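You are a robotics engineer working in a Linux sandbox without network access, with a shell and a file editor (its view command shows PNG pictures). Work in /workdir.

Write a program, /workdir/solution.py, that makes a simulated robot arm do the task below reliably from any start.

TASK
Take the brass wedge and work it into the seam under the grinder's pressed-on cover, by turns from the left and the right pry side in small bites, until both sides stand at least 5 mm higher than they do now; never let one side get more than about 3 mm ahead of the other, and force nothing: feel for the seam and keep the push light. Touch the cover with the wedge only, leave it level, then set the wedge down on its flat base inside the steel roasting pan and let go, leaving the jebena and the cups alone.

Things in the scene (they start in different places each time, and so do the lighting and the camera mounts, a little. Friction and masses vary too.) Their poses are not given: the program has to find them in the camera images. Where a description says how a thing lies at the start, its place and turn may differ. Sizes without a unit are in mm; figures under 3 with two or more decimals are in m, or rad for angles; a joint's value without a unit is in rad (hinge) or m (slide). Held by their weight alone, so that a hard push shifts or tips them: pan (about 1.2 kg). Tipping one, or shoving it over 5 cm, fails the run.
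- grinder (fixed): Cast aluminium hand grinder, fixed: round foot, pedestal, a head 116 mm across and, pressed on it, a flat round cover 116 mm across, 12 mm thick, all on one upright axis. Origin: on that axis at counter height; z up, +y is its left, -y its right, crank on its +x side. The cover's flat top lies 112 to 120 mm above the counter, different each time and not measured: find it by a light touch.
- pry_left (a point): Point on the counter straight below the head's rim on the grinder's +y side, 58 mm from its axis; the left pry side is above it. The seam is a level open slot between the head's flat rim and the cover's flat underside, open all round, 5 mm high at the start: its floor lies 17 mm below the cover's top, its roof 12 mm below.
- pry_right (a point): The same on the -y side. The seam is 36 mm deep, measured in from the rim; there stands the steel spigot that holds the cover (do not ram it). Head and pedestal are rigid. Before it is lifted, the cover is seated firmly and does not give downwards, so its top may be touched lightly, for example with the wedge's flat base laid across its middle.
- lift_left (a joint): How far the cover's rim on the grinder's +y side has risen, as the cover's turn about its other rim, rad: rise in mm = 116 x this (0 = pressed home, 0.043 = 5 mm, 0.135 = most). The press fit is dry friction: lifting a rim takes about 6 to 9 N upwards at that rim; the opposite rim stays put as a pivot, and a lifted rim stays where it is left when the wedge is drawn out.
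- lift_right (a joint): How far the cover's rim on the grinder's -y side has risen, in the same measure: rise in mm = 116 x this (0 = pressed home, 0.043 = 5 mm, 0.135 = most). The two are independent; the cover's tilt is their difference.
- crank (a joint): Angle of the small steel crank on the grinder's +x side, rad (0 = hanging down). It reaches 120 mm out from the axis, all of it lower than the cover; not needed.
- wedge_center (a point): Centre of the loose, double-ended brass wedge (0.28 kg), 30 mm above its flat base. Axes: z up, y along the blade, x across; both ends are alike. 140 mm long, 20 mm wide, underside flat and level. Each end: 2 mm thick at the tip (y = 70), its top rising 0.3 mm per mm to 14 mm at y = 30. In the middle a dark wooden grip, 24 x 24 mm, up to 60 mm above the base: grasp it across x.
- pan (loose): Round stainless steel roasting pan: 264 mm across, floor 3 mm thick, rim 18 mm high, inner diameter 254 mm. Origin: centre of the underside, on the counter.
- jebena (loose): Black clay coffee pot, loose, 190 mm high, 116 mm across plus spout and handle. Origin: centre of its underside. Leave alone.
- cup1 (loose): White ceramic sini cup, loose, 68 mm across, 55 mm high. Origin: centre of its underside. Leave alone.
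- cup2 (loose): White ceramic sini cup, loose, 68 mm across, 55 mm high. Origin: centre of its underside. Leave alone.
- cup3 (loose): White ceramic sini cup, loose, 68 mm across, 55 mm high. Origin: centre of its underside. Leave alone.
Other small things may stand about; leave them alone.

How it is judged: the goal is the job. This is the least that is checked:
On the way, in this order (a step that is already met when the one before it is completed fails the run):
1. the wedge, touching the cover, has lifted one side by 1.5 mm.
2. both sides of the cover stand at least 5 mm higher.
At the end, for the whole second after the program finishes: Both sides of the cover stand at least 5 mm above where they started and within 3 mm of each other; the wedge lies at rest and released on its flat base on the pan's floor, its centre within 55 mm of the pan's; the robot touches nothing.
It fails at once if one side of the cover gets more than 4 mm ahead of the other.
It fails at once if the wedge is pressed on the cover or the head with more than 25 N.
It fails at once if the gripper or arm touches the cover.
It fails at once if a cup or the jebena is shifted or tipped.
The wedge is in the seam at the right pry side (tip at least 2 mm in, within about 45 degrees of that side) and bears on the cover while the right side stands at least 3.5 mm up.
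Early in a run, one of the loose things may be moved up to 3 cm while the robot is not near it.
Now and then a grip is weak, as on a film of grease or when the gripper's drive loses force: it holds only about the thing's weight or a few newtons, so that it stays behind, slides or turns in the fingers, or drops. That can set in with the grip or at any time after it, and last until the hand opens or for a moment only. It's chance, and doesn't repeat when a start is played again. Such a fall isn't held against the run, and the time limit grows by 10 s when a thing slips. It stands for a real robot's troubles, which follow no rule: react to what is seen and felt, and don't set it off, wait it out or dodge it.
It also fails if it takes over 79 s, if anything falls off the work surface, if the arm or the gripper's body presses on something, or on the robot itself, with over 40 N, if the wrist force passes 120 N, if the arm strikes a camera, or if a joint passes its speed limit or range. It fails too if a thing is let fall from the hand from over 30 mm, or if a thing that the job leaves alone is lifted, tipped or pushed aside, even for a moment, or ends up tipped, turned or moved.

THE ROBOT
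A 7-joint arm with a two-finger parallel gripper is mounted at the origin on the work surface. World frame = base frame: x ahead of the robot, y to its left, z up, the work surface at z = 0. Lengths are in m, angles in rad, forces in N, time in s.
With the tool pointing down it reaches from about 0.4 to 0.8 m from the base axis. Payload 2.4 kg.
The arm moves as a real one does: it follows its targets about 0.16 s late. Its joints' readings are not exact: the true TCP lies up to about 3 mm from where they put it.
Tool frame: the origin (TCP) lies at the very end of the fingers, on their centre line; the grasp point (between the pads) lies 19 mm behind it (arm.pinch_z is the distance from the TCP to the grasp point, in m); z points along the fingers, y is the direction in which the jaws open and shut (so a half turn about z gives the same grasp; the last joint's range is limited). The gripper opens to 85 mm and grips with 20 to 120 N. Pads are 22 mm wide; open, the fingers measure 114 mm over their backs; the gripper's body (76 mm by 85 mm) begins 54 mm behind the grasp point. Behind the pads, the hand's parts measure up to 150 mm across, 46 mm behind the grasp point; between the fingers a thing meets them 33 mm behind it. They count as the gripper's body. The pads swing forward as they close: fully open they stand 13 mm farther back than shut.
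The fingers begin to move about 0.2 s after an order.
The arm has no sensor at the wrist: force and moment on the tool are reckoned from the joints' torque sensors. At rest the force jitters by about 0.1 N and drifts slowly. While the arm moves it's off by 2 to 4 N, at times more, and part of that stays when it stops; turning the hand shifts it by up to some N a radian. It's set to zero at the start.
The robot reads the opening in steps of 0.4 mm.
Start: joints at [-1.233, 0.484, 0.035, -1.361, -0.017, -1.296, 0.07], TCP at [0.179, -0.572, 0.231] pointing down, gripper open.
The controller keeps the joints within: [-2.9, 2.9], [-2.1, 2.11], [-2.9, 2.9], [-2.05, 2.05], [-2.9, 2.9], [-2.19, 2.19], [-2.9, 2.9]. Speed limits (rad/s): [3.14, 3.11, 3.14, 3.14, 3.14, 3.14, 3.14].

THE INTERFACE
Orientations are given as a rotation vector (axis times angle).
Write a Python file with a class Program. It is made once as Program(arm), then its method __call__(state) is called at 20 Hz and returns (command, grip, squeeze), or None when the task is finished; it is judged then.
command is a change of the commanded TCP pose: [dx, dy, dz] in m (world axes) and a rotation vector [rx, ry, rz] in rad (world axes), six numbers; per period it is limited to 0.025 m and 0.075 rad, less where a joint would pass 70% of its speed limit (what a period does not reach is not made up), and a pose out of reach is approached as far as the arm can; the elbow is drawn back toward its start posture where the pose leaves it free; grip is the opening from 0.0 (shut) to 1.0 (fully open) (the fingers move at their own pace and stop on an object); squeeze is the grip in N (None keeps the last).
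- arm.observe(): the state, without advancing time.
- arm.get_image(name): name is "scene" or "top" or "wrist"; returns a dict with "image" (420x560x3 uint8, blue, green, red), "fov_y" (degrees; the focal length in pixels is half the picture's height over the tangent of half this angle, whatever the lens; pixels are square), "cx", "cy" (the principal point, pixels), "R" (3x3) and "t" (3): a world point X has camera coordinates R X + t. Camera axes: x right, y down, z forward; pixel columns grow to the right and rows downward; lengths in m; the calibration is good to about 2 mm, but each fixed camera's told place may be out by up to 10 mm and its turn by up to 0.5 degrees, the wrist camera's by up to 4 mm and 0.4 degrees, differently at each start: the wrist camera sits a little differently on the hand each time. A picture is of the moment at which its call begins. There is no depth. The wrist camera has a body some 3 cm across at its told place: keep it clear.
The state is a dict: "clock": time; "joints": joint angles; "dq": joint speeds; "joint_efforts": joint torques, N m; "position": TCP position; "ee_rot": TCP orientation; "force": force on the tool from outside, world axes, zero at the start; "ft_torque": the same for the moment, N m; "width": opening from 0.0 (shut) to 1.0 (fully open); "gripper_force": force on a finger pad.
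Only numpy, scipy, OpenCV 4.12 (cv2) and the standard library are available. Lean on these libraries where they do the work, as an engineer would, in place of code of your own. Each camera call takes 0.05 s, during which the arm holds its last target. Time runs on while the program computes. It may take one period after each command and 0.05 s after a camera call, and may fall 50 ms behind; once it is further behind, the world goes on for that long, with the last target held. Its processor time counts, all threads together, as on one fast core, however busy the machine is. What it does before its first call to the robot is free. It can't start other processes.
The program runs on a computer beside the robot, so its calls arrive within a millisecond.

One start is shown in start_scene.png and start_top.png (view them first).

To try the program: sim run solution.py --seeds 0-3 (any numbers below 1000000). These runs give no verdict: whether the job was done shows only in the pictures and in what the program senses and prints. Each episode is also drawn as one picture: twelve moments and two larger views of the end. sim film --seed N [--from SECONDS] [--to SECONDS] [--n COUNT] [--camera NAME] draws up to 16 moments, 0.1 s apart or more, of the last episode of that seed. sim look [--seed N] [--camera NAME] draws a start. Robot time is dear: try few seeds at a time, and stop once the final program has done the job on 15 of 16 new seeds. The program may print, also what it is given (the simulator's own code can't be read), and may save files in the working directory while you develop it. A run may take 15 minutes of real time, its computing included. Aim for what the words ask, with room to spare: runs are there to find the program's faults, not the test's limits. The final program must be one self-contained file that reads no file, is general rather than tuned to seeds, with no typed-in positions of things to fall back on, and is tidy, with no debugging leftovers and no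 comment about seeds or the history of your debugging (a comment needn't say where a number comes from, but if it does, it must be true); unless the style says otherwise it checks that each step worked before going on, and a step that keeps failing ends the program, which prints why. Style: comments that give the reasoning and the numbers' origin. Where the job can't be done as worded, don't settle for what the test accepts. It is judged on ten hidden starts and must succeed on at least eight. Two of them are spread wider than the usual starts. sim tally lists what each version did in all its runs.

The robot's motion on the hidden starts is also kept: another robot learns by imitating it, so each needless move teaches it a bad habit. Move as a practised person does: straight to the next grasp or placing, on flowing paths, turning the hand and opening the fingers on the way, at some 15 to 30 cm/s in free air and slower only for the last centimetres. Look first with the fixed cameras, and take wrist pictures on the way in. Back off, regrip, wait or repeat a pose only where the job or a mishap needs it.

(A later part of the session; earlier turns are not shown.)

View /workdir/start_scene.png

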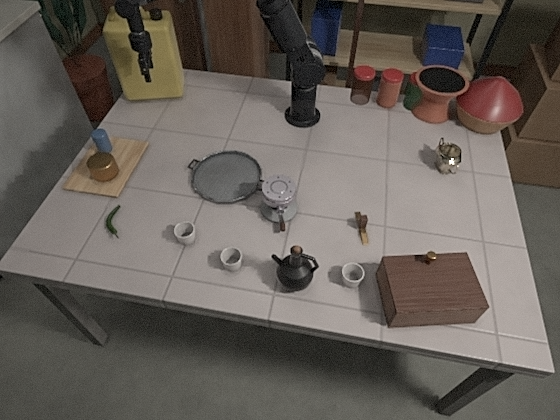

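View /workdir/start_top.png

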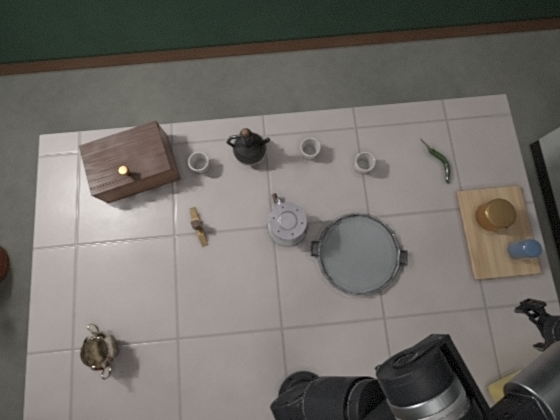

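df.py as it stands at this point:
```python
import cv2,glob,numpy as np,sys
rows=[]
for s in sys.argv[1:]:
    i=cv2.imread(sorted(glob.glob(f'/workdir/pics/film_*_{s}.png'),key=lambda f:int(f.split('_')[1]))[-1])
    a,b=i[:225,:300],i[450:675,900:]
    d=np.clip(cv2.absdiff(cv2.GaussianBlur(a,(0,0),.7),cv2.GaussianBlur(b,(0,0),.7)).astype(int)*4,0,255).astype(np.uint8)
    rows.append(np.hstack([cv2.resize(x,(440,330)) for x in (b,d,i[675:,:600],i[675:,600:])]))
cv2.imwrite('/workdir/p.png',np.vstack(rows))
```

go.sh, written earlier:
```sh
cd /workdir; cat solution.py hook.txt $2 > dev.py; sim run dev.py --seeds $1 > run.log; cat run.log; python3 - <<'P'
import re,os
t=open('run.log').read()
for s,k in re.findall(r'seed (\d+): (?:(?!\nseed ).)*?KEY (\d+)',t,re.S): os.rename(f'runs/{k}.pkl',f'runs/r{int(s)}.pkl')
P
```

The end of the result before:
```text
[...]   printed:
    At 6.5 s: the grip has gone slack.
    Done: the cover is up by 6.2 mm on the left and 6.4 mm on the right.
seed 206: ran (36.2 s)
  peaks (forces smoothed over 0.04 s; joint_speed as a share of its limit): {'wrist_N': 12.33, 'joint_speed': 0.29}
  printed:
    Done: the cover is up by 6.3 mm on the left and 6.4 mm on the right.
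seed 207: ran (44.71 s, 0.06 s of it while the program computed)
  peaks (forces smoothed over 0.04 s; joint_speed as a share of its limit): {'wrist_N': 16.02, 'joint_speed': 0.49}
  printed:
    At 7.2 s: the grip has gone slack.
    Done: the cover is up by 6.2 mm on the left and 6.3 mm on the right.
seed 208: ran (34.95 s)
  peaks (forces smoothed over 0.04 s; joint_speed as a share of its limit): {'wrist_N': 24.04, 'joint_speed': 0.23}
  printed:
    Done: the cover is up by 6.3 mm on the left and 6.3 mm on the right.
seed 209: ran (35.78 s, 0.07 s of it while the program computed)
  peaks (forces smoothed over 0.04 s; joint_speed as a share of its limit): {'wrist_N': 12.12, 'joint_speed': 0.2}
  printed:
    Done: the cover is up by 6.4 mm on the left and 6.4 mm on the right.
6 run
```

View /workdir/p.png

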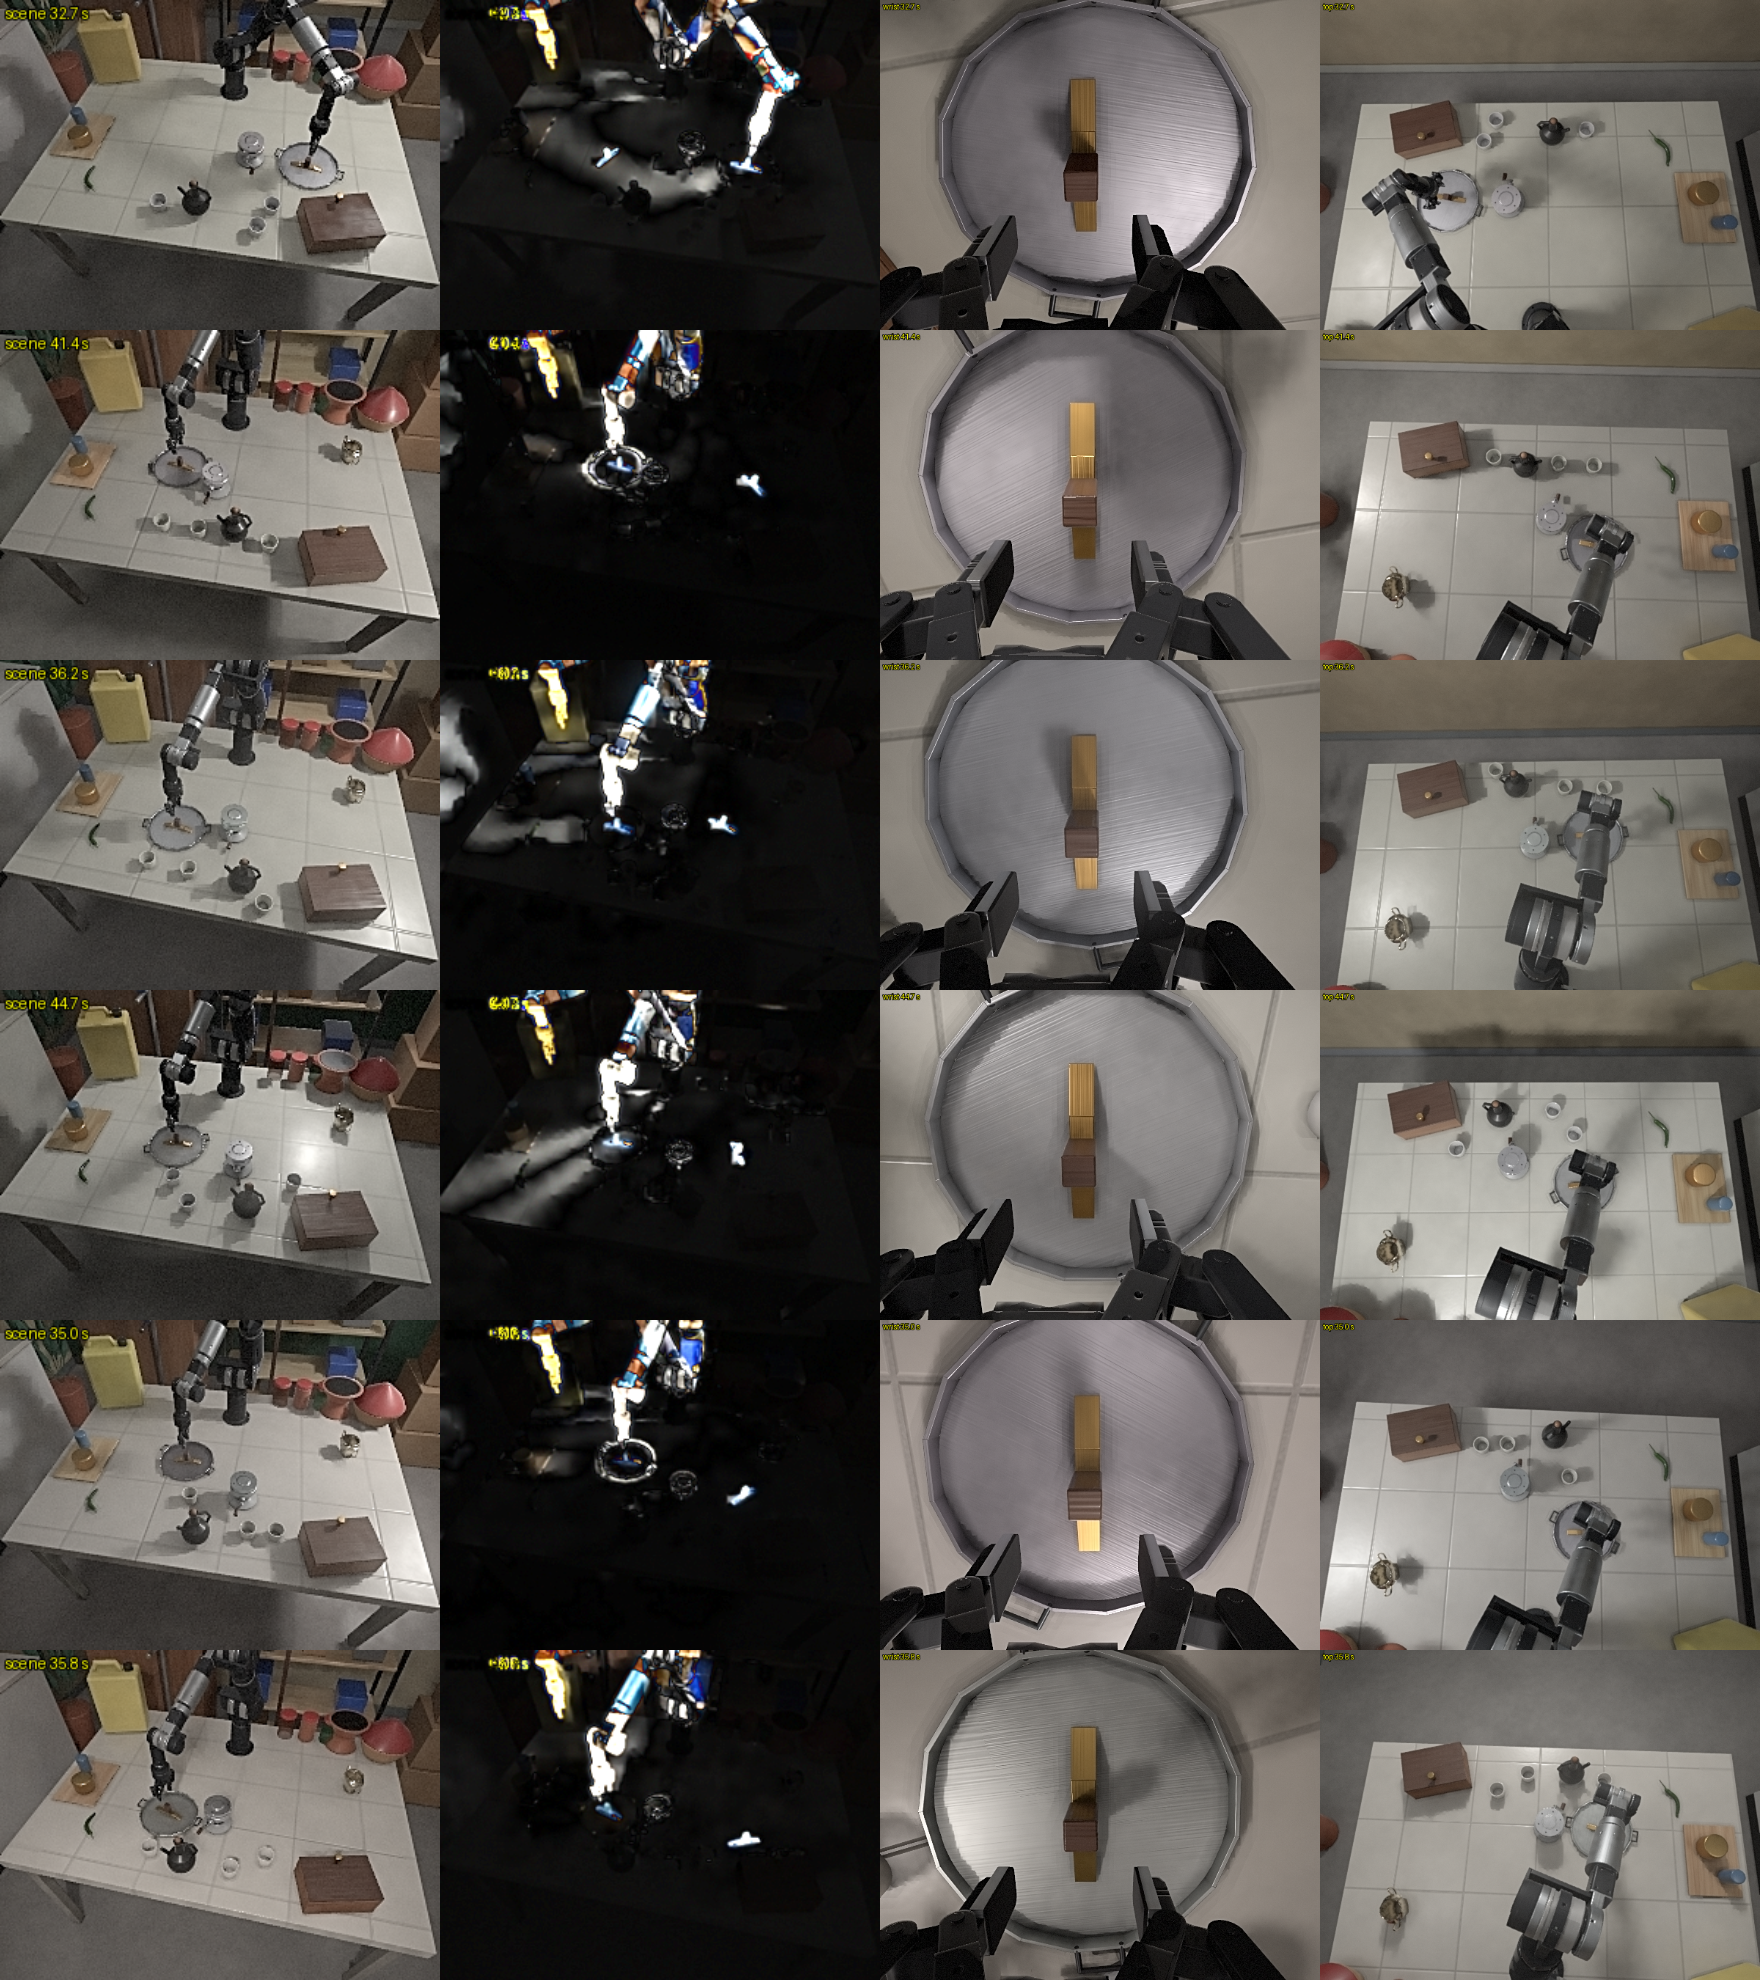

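```bash
cd /workdir && sim film --seed 208 --from 0 --to 6 --n 4 --camera top; sim film --seed 205 --from 0 --to 6 --n 4 --camera top; cat sol_notes.py hook.txt > dev.py; sed 's/cat solution.py/cat sol_notes.py/' go.sh > go2.sh; bash go2.sh 208; python3 - <<'P'
import pickle,numpy as np,glob
np.set_printoptions(suppress=True,precision=1,linewidth=200)
D=pickle.load(open('runs/r208.pkl','rb'));L=D['log']
F=np.array([np.linalg.norm(l['force']) for l in L]);k=F.argmax()
for l in L[k-5:k+5]: print(round(l['clock'],2),l['tag'],l['position']*1e3,round(l['gripper_force'],1),round(l['width']*85,1),l['force'])
for s in (208,103,0,6,7,9,13,14,15,16,17,18,19,20):
    L=pickle.load(open(f'runs/r{s}.pkl','rb'))['log']
    hi=[np.linalg.norm(l['force']) for l in L if l['position'][2]>.1]; print(s,'max force near cover %.1f'%max(hi),end='; ')
P
```

```text
picture: /workdir/pics/part_7_208.png
picture: /workdir/pics/part_8_205.png
seed 208: ran (35.01 s, 0.11 s of it while the program computed)
  peaks (forces smoothed over 0.04 s; joint_speed as a share of its limit): {'wrist_N': 24.45, 'joint_speed': 0.23}
  printed:
    3.76 wedge [ 519.67  377.53   -2.56 -789.83    0.      0.  ] False
    4.26 wedge [ 519.58  377.36   -1.81 -781.05    0.      0.  ] False
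    5.81 held [  0.09  -0.16 -19.02   1.94  -2.14   0.  ] 1.0 [519.71 377.46  18.43] 98.05
    8.76 touch 118.19 -0.85 [579.78 104.7  119.04  27.97   0.     0.  ] 2 [  0.     0.   119.03  -2.04]
    12.41 bite -1 2.1 17.5 [-0.62 -4.73 -6.01] -0.19 False
    13.96 lifts {-1: 2.1} [  0.     2.07 119.03  -1.83] 161.13 0.1
    17.46 bite 1 4.17 24.48 [ 0.04  4.04 -4.13] -0.0 False
    18.76 lifts {1: 4.19} [  4.31   2.07 119.04  -1.42] 0.57 0.23
    23.06 bite -1 6.2 31.29 [ 0.32 -4.43 -4.88] -0.43 False
    24.76 lifts {-1: 6.21} [  4.29   6.22 119.04  -1.55] 202.91 0.02
    28.41 bite 1 6.22 31.21 [-0.21  4.39 -3.77] 0.0 False
    28.46 lifts {1: 6.33} [  6.29   6.19 119.03  -1.55] 0.41 0.17
    28.46 pan 0.64 [ 374. -190.] [ 390. -194.]
    32.21 down 2.98
    33.61 wedge [  389.8   -193.88     1.88 -1540.57     3.85     0.  ] False
    Done: the cover is up by 6.3 mm on the left and 6.2 mm on the right.
    KEY 736634
seed 208 drawn, picture: /workdir/pics/film_97_208.png
1 run
Traceback (most recent call last):
  File "<stdin>", line 3, in <module>
ModuleNotFoundError: No module named 'program'
```

```bash
cd /workdir && python3 - <<'P'
import pickle,numpy as np,sys,cv2,solution
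sys.modules['program']=solution
np.set_printoptions(suppress=True,precision=1,linewidth=200)
D=pickle.load(open('runs/r208.pkl','rb'));L=D['log']
F=np.array([np.linalg.norm(l['force']) for l in L]);k=F.argmax()
for l in L[k-5:k+5]: print(round(l['clock'],2),l['tag'],l['position']*1e3,round(l['gripper_force'],1),round(l['width']*85,1),l['force'])
for s in (208,103,0,6,7,9,13,14,15,16,17,18,19,20):
    L=pickle.load(open(f'runs/r{s}.pkl','rb'))['log']
    hi=[np.linalg.norm(l['force']) for l in L if l['position'][2]>.1]; print(s,'%.1f'%max(hi),end='; ')
cv2.imwrite('p.png',np.vstack([cv2.imread('pics/part_7_208.png'),cv2.imread('pics/part_8_205.png')]))
P
```

View /workdir/p.png

```text
32.06 feel_down [ 390.4 -194.    24. ] 98.6 22.7 [ 0.1  0.9 -2. ]
32.11 feel_down [ 390.3 -194.    23.3] 98.6 22.7 [-0.1  1.  -2.3]
32.16 feel_down [ 390.3 -194.    22.6] 98.6 22.7 [-0.2  1.  -2. ]
32.21 lower [ 390.3 -194.    22. ] 100.9 22.7 [-1.5  3.5 12.7]
32.26 lower [ 390.3 -194.    21.9] 102.7 22.7 [-1.6  4.2 25.9]
32.31 lower [ 390.3 -194.    21.9] 102.8 22.7 [-1.9  4.  26.7]
32.36 lower [ 390.3 -194.    22. ] 102.3 22.7 [-1.7  3.1 20.1]
32.41 lower [ 390.3 -194.    22. ] 101.8 22.7 [-1.4  2.5 15.6]
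32.46 lower [ 390.3 -194.    21.9] 0.0 28.7 [0.3 0.4 1.9]
32.51 lower [ 390.3 -194.    21.9] 0.0 36.2 [0.1 0.8 1.5]
208 10.1; 103 11.0; 0 10.4; 6 10.7; 7 9.5; 9 12.3; 13 12.1; 14 11.3; 15 9.6; 16 12.6; 17 11.2; 18 11.5; 19 10.8; 20 12.0;
```

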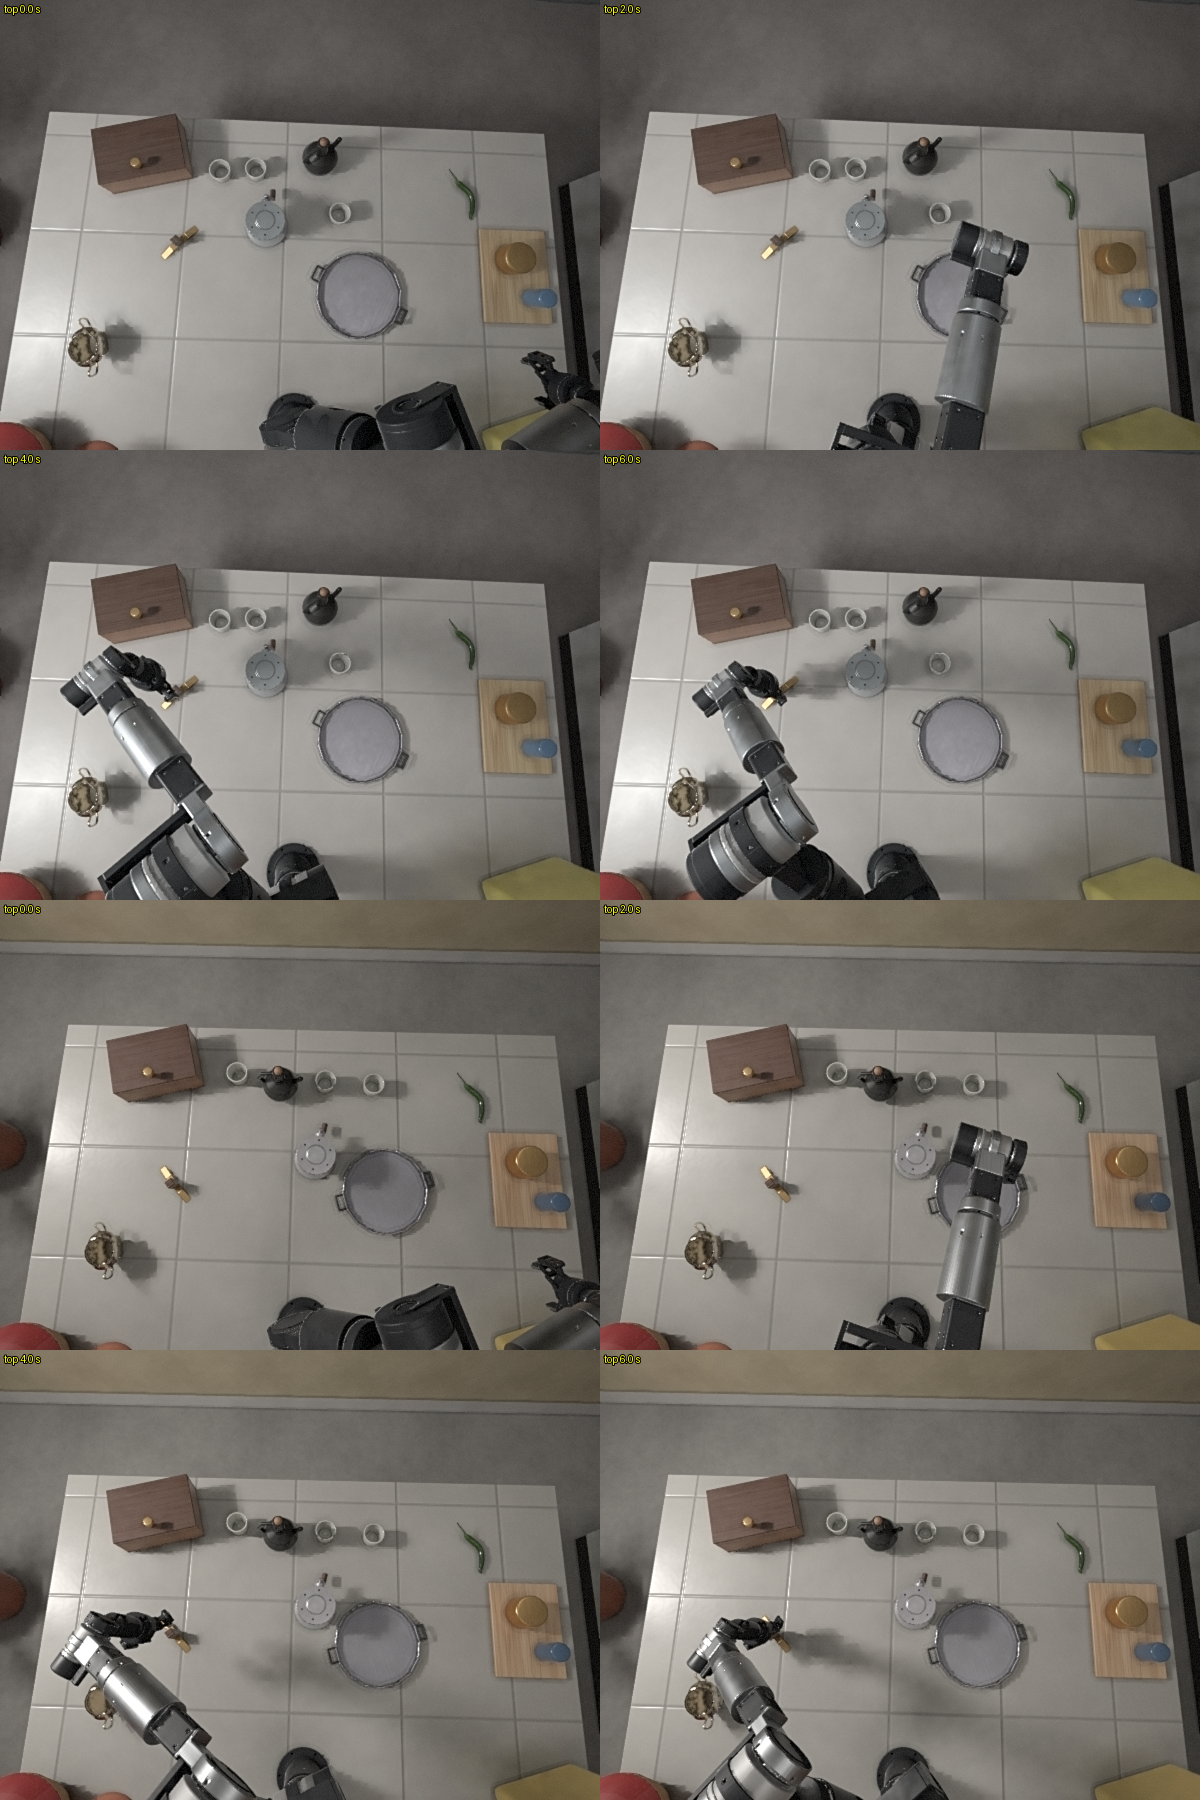

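```bash
cd /workdir && python3 - <<'P'
import pickle,numpy as np,sys,solution
sys.modules['program']=solution
for s in (208,103,0,1,2,3,4,5,6,7,8,9,13,14,15,16,17,18,19,20):
    D=pickle.load(open(f'runs/r{s}.pkl','rb'));L=D['log'];t=[t for t,w in D['info']['notes'] if w[0]=='touch'][-1]
    f=np.array([l['force'][2] for l in L if t-.5<l['clock']<t+.5]); print(s,'r=%.2f'%np.linalg.norm(D['info']['cover'][:2]),'%.1f'%(f.max()-np.median(f[:7])),end=' | ')
P
echo; sim run solution.py --seeds 210-215 | grep -v drawn; python3 df.py 210 211 212 213 214 215
```

View /workdir/p.png

```text
208 r=0.59 11.7 | 103 r=0.62 11.1 | 0 r=0.50 10.9 | 1 r=0.60 10.3 | 2 r=0.55 8.7 | 3 r=0.56 10.7 | 4 r=0.52 9.4 | 5 r=0.61 6.4 | 6 r=0.52 8.6 | 7 r=0.59 9.9 | 8 r=0.50 7.5 | 9 r=0.61 9.1 | 13 r=0.60 7.9 | 14 r=0.62 9.6 | 15 r=0.62 7.8 | 16 r=0.51 9.9 | 17 r=0.59 6.3 | 18 r=0.45 13.2 | 19 r=0.52 11.5 | 20 r=0.61 8.1 | 
seed 210: ran (36.06 s, 0.06 s of it while the program computed)
  peaks (forces smoothed over 0.04 s; joint_speed as a share of its limit): {'wrist_N': 19.03, 'joint_speed': 0.21}
  printed:
    Done: the cover is up by 6.4 mm on the left and 6.4 mm on the right.
seed 211: ran (37.1 s)
  peaks (forces smoothed over 0.04 s; joint_speed as a share of its limit): {'wrist_N': 10.5, 'joint_speed': 0.37}
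  printed:
    Done: the cover is up by 5.8 mm on the left and 6.8 mm on the right.
seed 212: ran (34.11 s, 0.06 s of it while the program computed)
  peaks (forces smoothed over 0.04 s; joint_speed as a share of its limit): {'wrist_N': 17.17, 'joint_speed': 0.45}
  printed:
    Done: the cover is up by 6.0 mm on the left and 6.2 mm on the right.
seed 213: ran (38.4 s)
  peaks (forces smoothed over 0.04 s; joint_speed as a share of its limit): {'wrist_N': 18.29, 'joint_speed': 0.36}
  printed:
    At 5.8 s: the grip has gone slack.
    Done: the cover is up by 6.3 mm on the left and 6.3 mm on the right.
seed 214: ran (33.8 s)
  peaks (forces smoothed over 0.04 s; joint_speed as a share of its limit): {'wrist_N': 10.73, 'joint_speed': 0.45}
  printed:
    Done: the cover is up by 6.4 mm on the left and 6.0 mm on the right.
seed 215: ran (35.35 s)
  peaks (forces smoothed over 0.04 s; joint_speed as a share of its limit): {'wrist_N': 19.56, 'joint_speed': 0.27}
  printed:
    Done: the cover is up by 6.0 mm on the left and 6.1 mm on the right.
6 run
```

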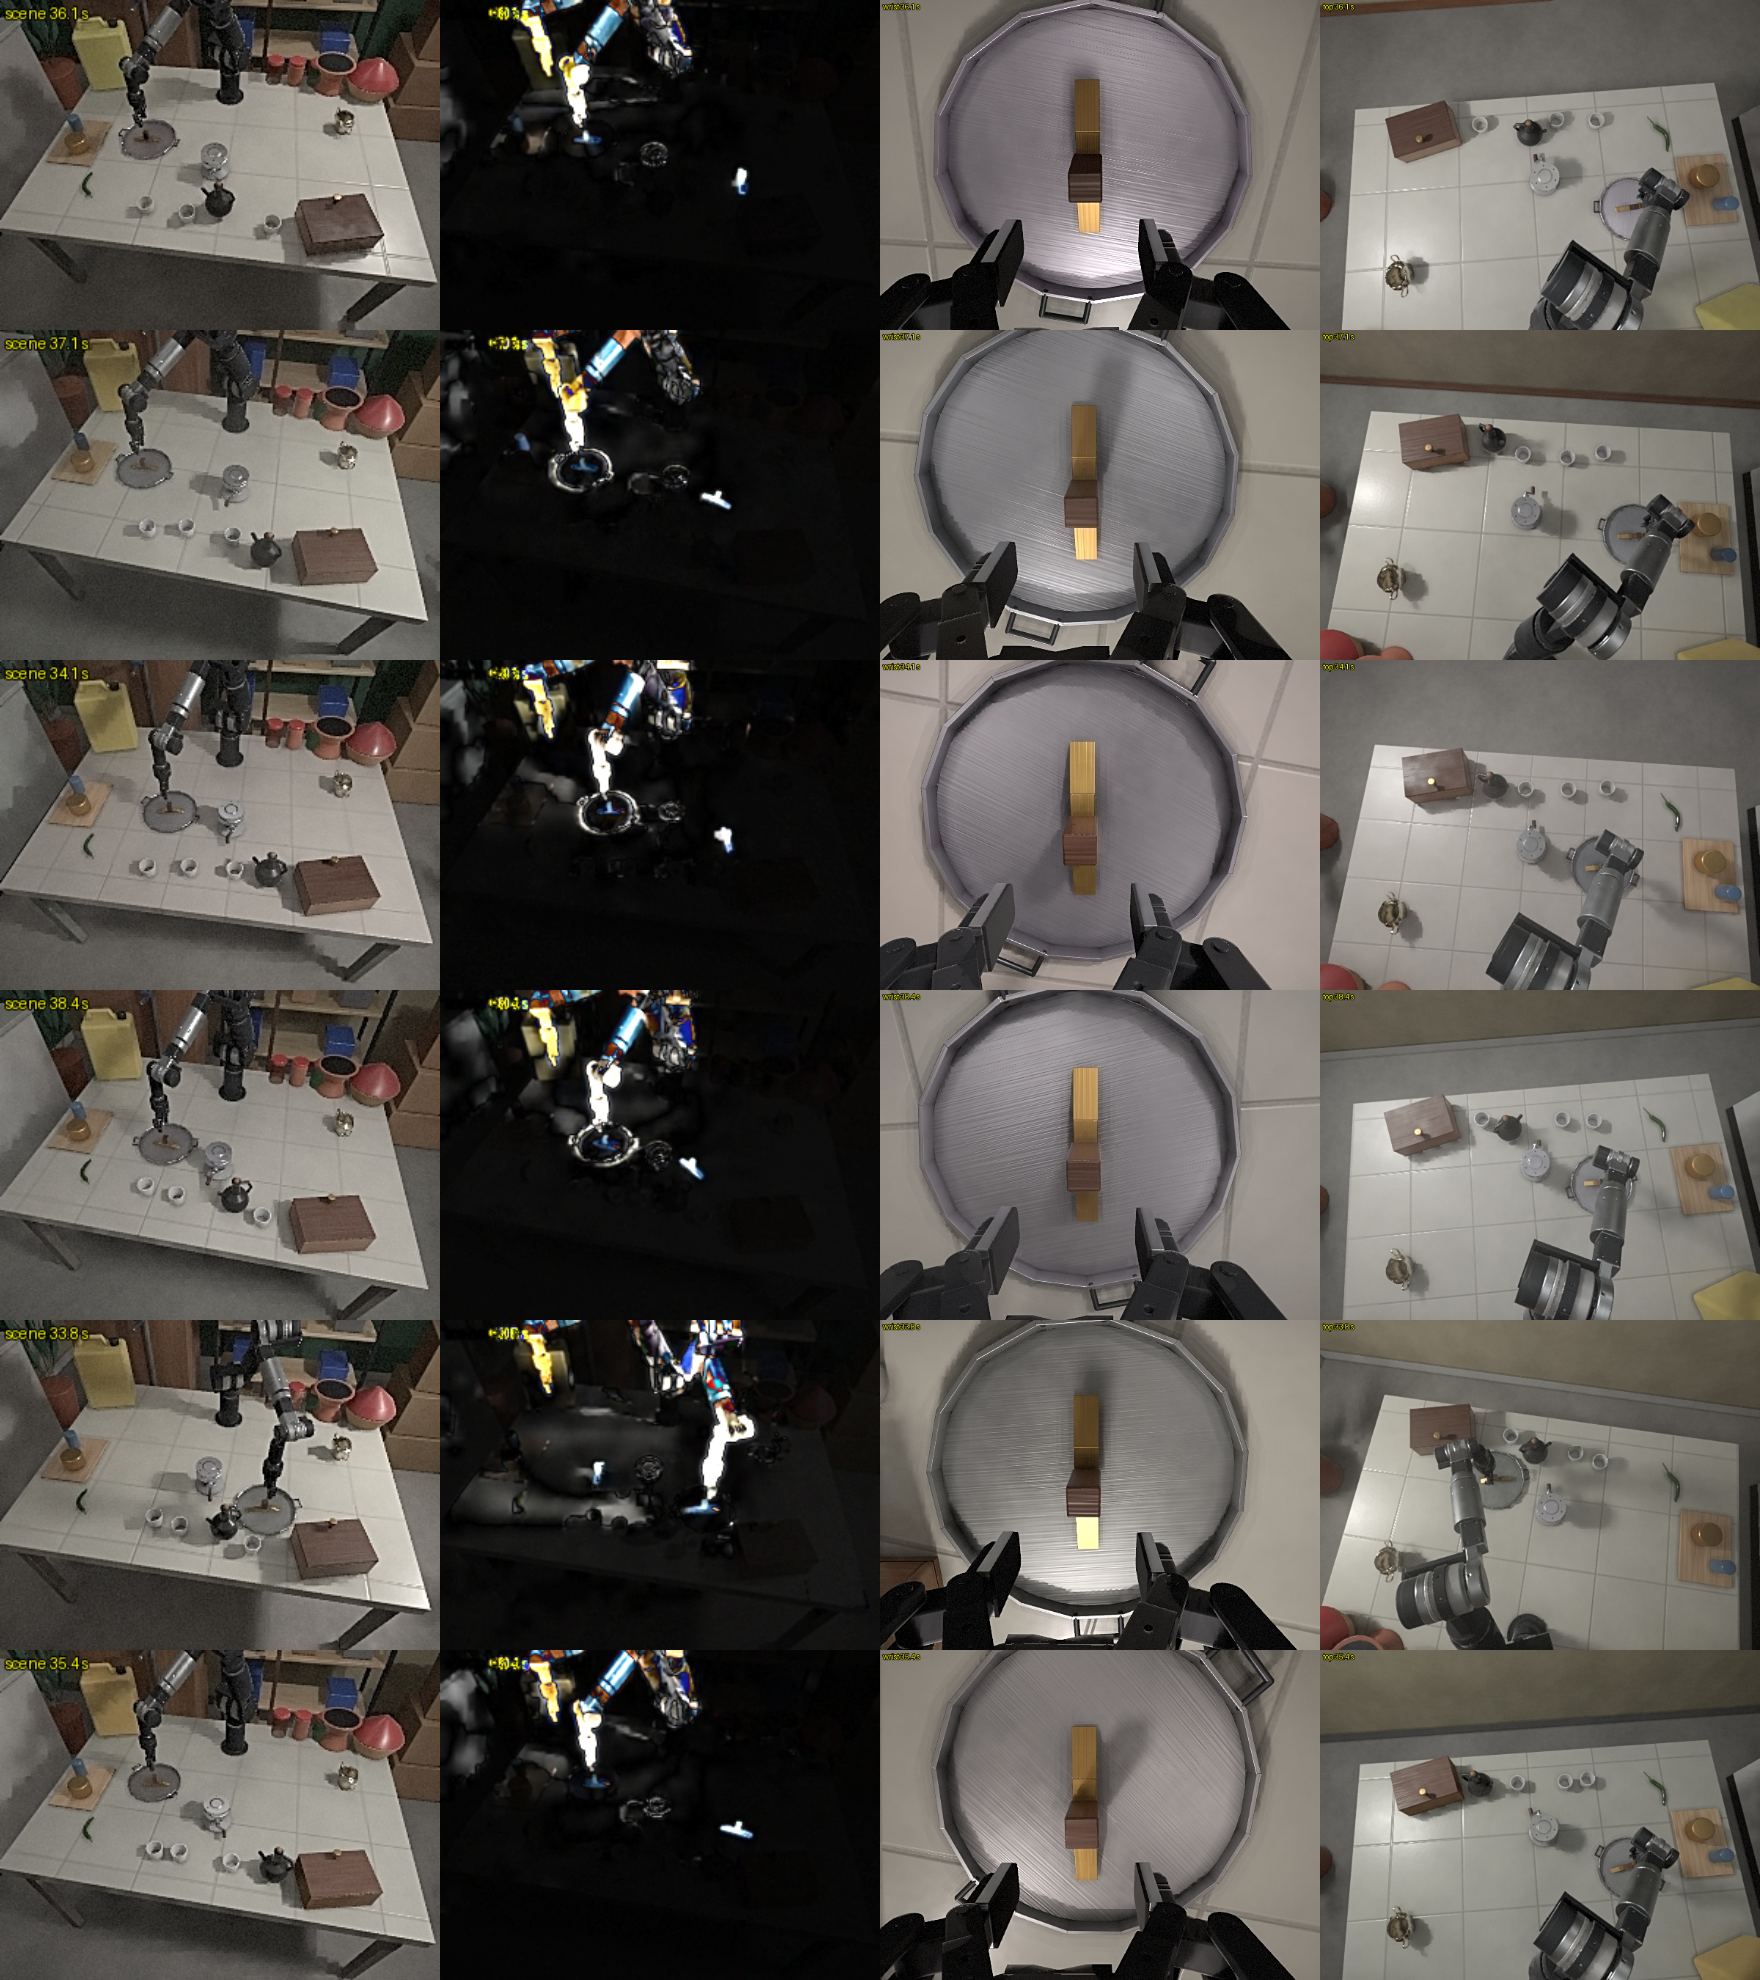

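```bash
cd /workdir && for s in 214; do sim film --seed $s --from 0 --to 33.7 --n 2 --camera top; done; for s in 211 212 213; do sim film --seed $s --from 0 --to 5 --n 2 --camera scene; done; python3 - <<'P'
import cv2,glob,numpy as np
rows=[]
for s in (214,211,212,213):
    i=cv2.imread(sorted(glob.glob(f'/workdir/pics/part_*_{s}.png'),key=lambda f:int(f.split('_')[1]))[-1]);w=i.shape[1]//2
    a,b=i[:450,:w],i[:450,w:]
    rows.append(np.hstack([a,b,np.clip(cv2.absdiff(cv2.GaussianBlur(a,(0,0),.7),cv2.GaussianBlur(b,(0,0),.7)).astype(int)*4,0,255).astype(np.uint8)]))
cv2.imwrite('p.png',np.vstack(rows))
P
bash go2.sh 211
```

View /workdir/p.png

```text
picture: /workdir/pics/part_9_214.png
picture: /workdir/pics/part_10_211.png
picture: /workdir/pics/part_11_212.png
picture: /workdir/pics/part_12_213.png
seed 211: ran (37.02 s, 0.07 s of it while the program computed)
  peaks (forces smoothed over 0.04 s; joint_speed as a share of its limit): {'wrist_N': 10.51, 'joint_speed': 0.37}
  printed:
    3.35 wedge [ 514.9   278.39   -4.49 1209.03    0.      0.  ] False
    3.85 wedge [ 515.01  275.43   -2.45 1204.71    0.      0.  ] False
    5.40 held [  0.28  -0.03 -19.35   2.08  -3.61   0.  ] 1.0 [515.2  275.42  18.41] 98.03
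    8.30 touch 118.58 -1.15 [500.69  76.93 119.73  85.1    0.     0.  ] 2 [  0.     0.   119.74  -0.46]
    12.05 bite -1 2.1 17.53 [ 0.58 -5.02 -4.72] -0.04 False
    17.15 bite 1 4.21 24.64 [-0.51  4.95 -4.33] -0.65 False
    18.45 lifts {1: 4.24, -1: 2.11} [  4.36   2.12 119.82   0.74] 1.91 2.36
    22.60 bite -1 6.2 31.15 [-0.17 -4.79 -4.02] 0.0 False
    28.20 bite 1 6.21 30.96 [-0.36  4.73 -2.9 ] 0.0 False
    28.25 pan 0.68 [ 446. -406.] [ 434. -392.]
    29.70 lifts {1: 6.26, -1: 6.21} [  6.3    6.2  119.83   1.37] 0.77 1.9
    29.70 pan 0.69 [ 434. -392.] [ 436. -394.]
    30.85 review [  5.66   6.55 119.83   1.27] 247.79
    30.85 pan 0.68 [ 436. -394.] [ 436. -392.]
    34.20 down 2.26
    35.60 wedge [  436.03  -391.98     1.55 -1486.25     8.76     0.  ] False
    Done: the cover is up by 5.7 mm on the left and 6.6 mm on the right.
    KEY 098564
seed 211 drawn, picture: /workdir/pics/film_104_211.png
1 run
```

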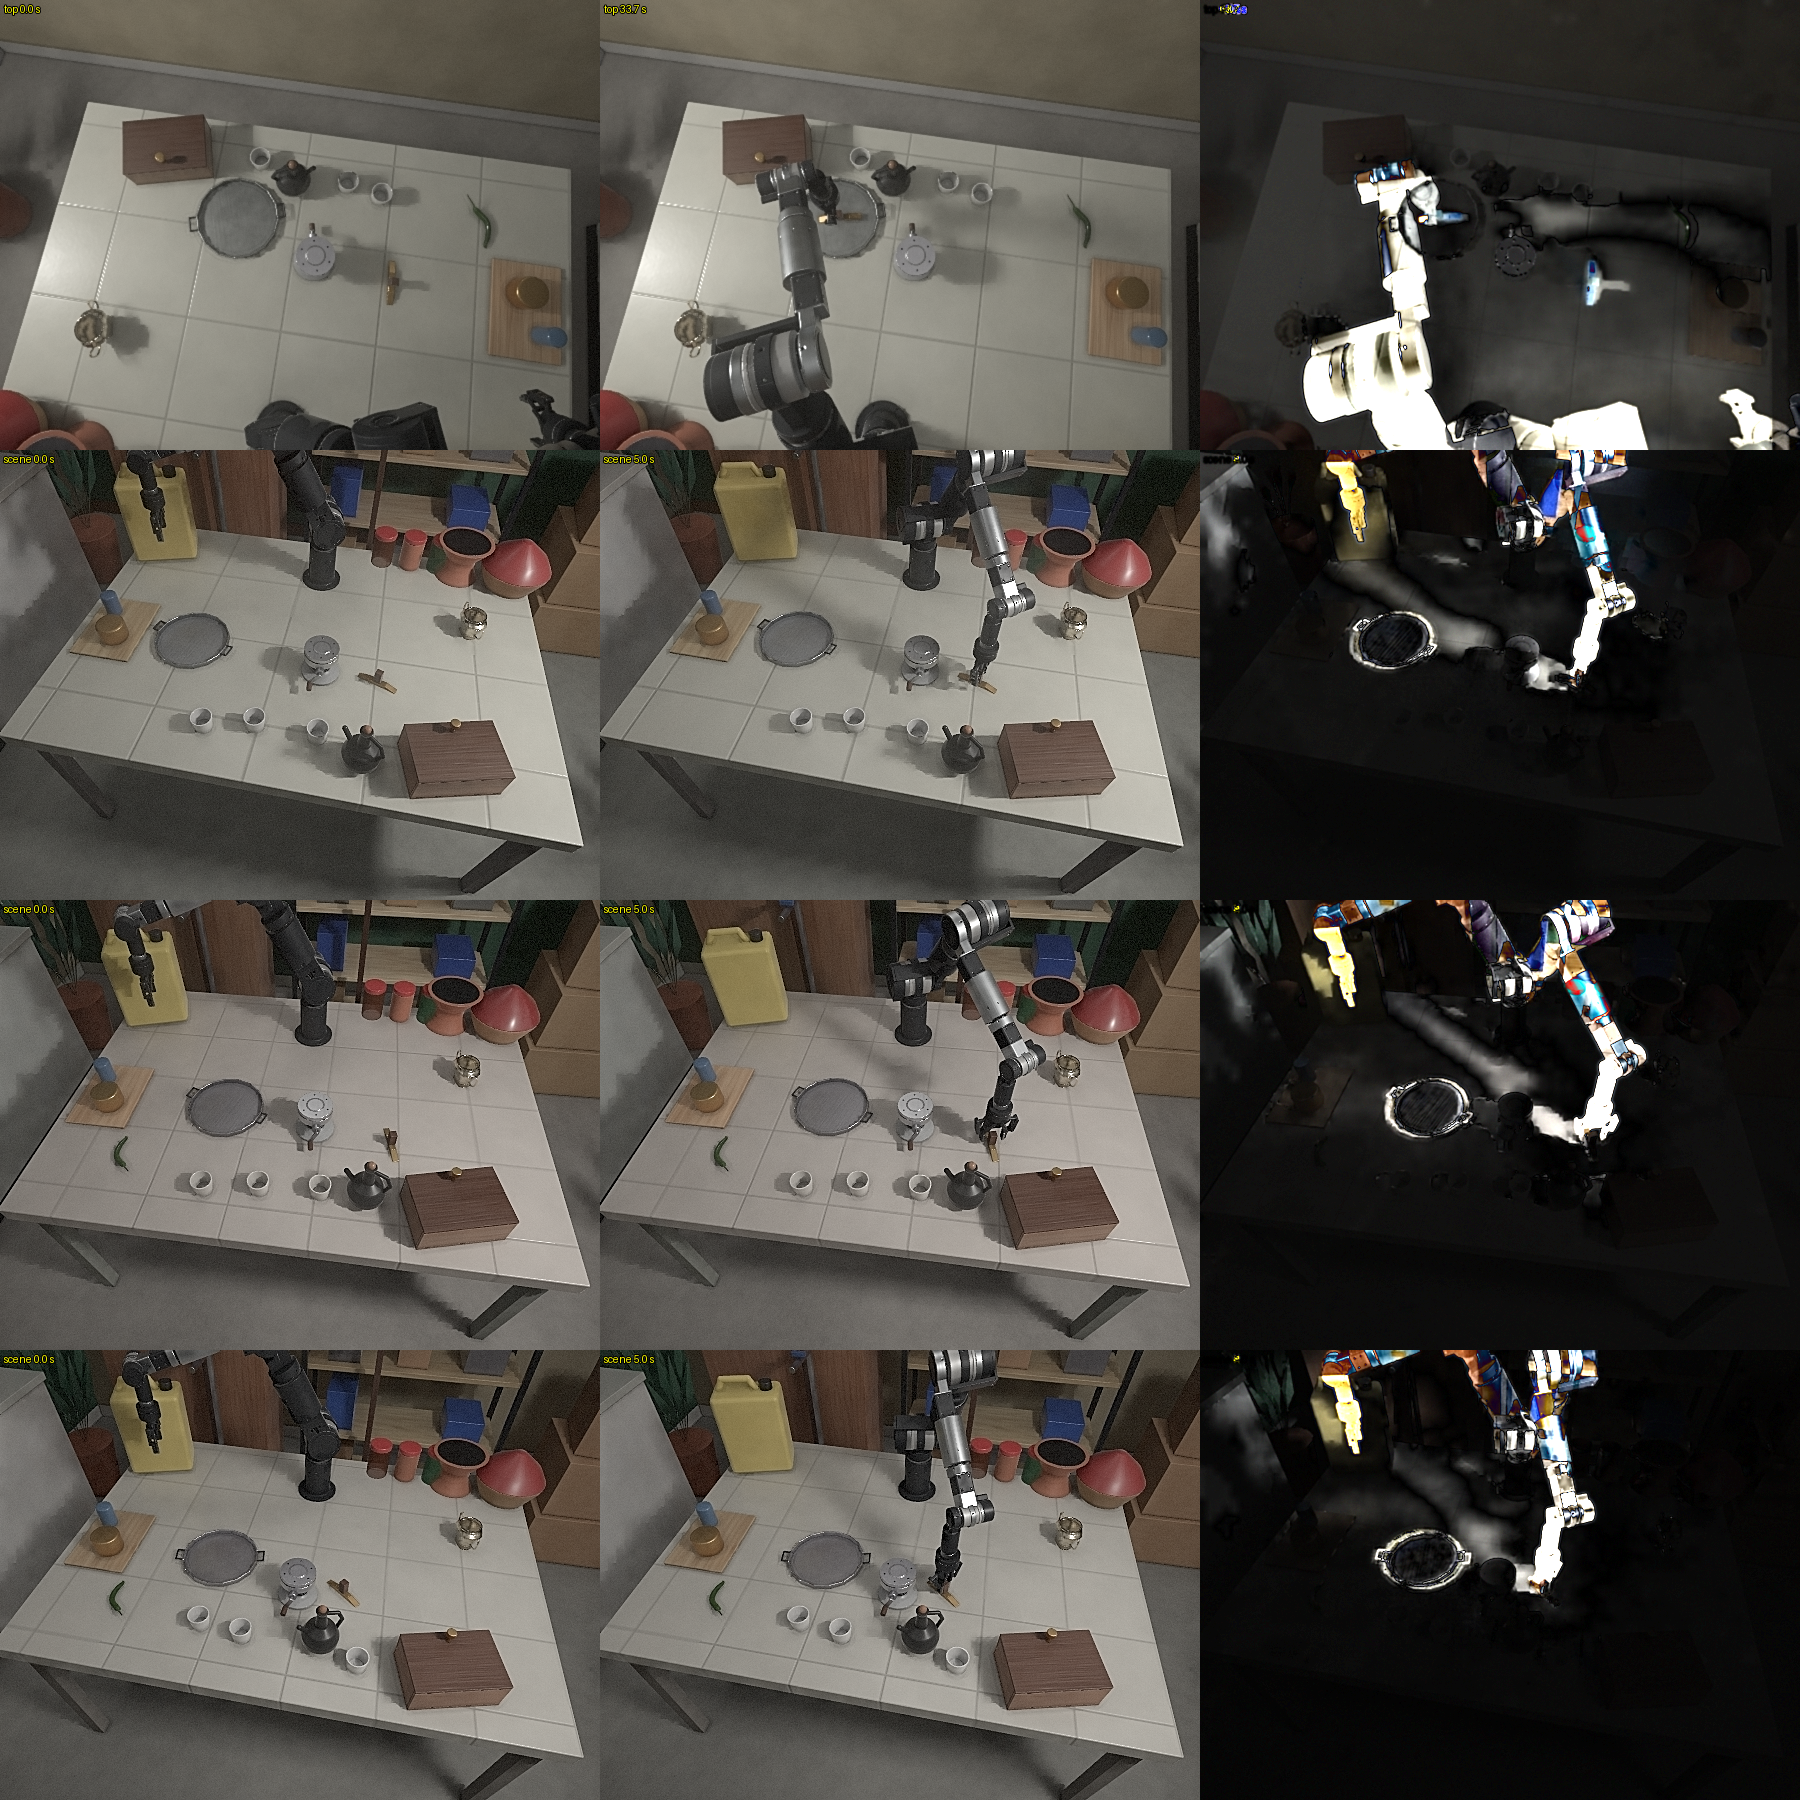

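```bash
cd /workdir && sim tally | tail -15; grep -n "self.note\|seed\|debug\|open(\|pickle" solution.py; grep -n "^import\|^from\|print(" solution.py; wc -l solution.py; awk 'length>120' solution.py
```

```text
versions 1-11: 52 runs
version 12, dev.py: 8 runs, on seeds 13-20; peak wrist force 19 N, highest fall 0 mm, largest shift of a thing to be left alone 0 mm
version 13, dev.py: 4 runs, on seeds 0-3; peak wrist force 24 N, highest fall 0 mm, largest shift of a thing to be left alone 0 mm
version 14, dev.py: 4 runs, on seeds 6-9; peak wrist force 50 N, highest fall 104 mm, largest shift of a thing to be left alone 0 mm
version 15, dev.py: 3 runs, on seeds 1-3; peak wrist force 16 N, highest fall 0 mm, largest shift of a thing to be left alone 0 mm
version 16, dev.py: 3 runs, on seeds 1-3; peak wrist force 60 N, highest fall 25 mm, largest shift of a thing to be left alone 3 mm
version 17, solution.py: 4 runs, on seeds 100-103; peak wrist force 16 N, highest fall 0 mm, largest shift of a thing to be left alone 0 mm
version 18, dev.py: 1 runs, on seeds 103; peak wrist force 15 N, highest fall 0 mm, largest shift of a thing to be left alone 0 mm
version 19, dev.py: 1 runs, on seeds 103; peak wrist force 15 N, highest fall 0 mm, largest shift of a thing to be left alone 0 mm
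version 20, dev.py: 2 runs, on seeds 8-9; peak wrist force 19 N, highest fall 14 mm, largest shift of a thing to be left alone 0 mm
version 21, solution.py: 4 runs, on seeds 104-107; peak wrist force 15 N, highest fall 0 mm, largest shift of a thing to be left alone 0 mm
version 22, solution.py as it stands: 16 runs, on seeds 200-215; peak wrist force 24 N, highest fall 0 mm, largest shift of a thing to be left alone 0 mm
version 23, dev.py: 2 runs, on seeds 208,211; peak wrist force 24 N, highest fall 0 mm, largest shift of a thing to be left alone 0 mm
13:import copy
15:import cv2
16:import numpy as np
17:from scipy.optimize import least_squares
18:from scipy.spatial.transform import Rotation
551:            print("Stopped:", why)
572:                    print("Done: the cover is up by %.1f mm on the left and %.1f mm on the right."
587:                print(f"At {self.state['clock']:.1f} s: {why}.")
1223 solution.py
```

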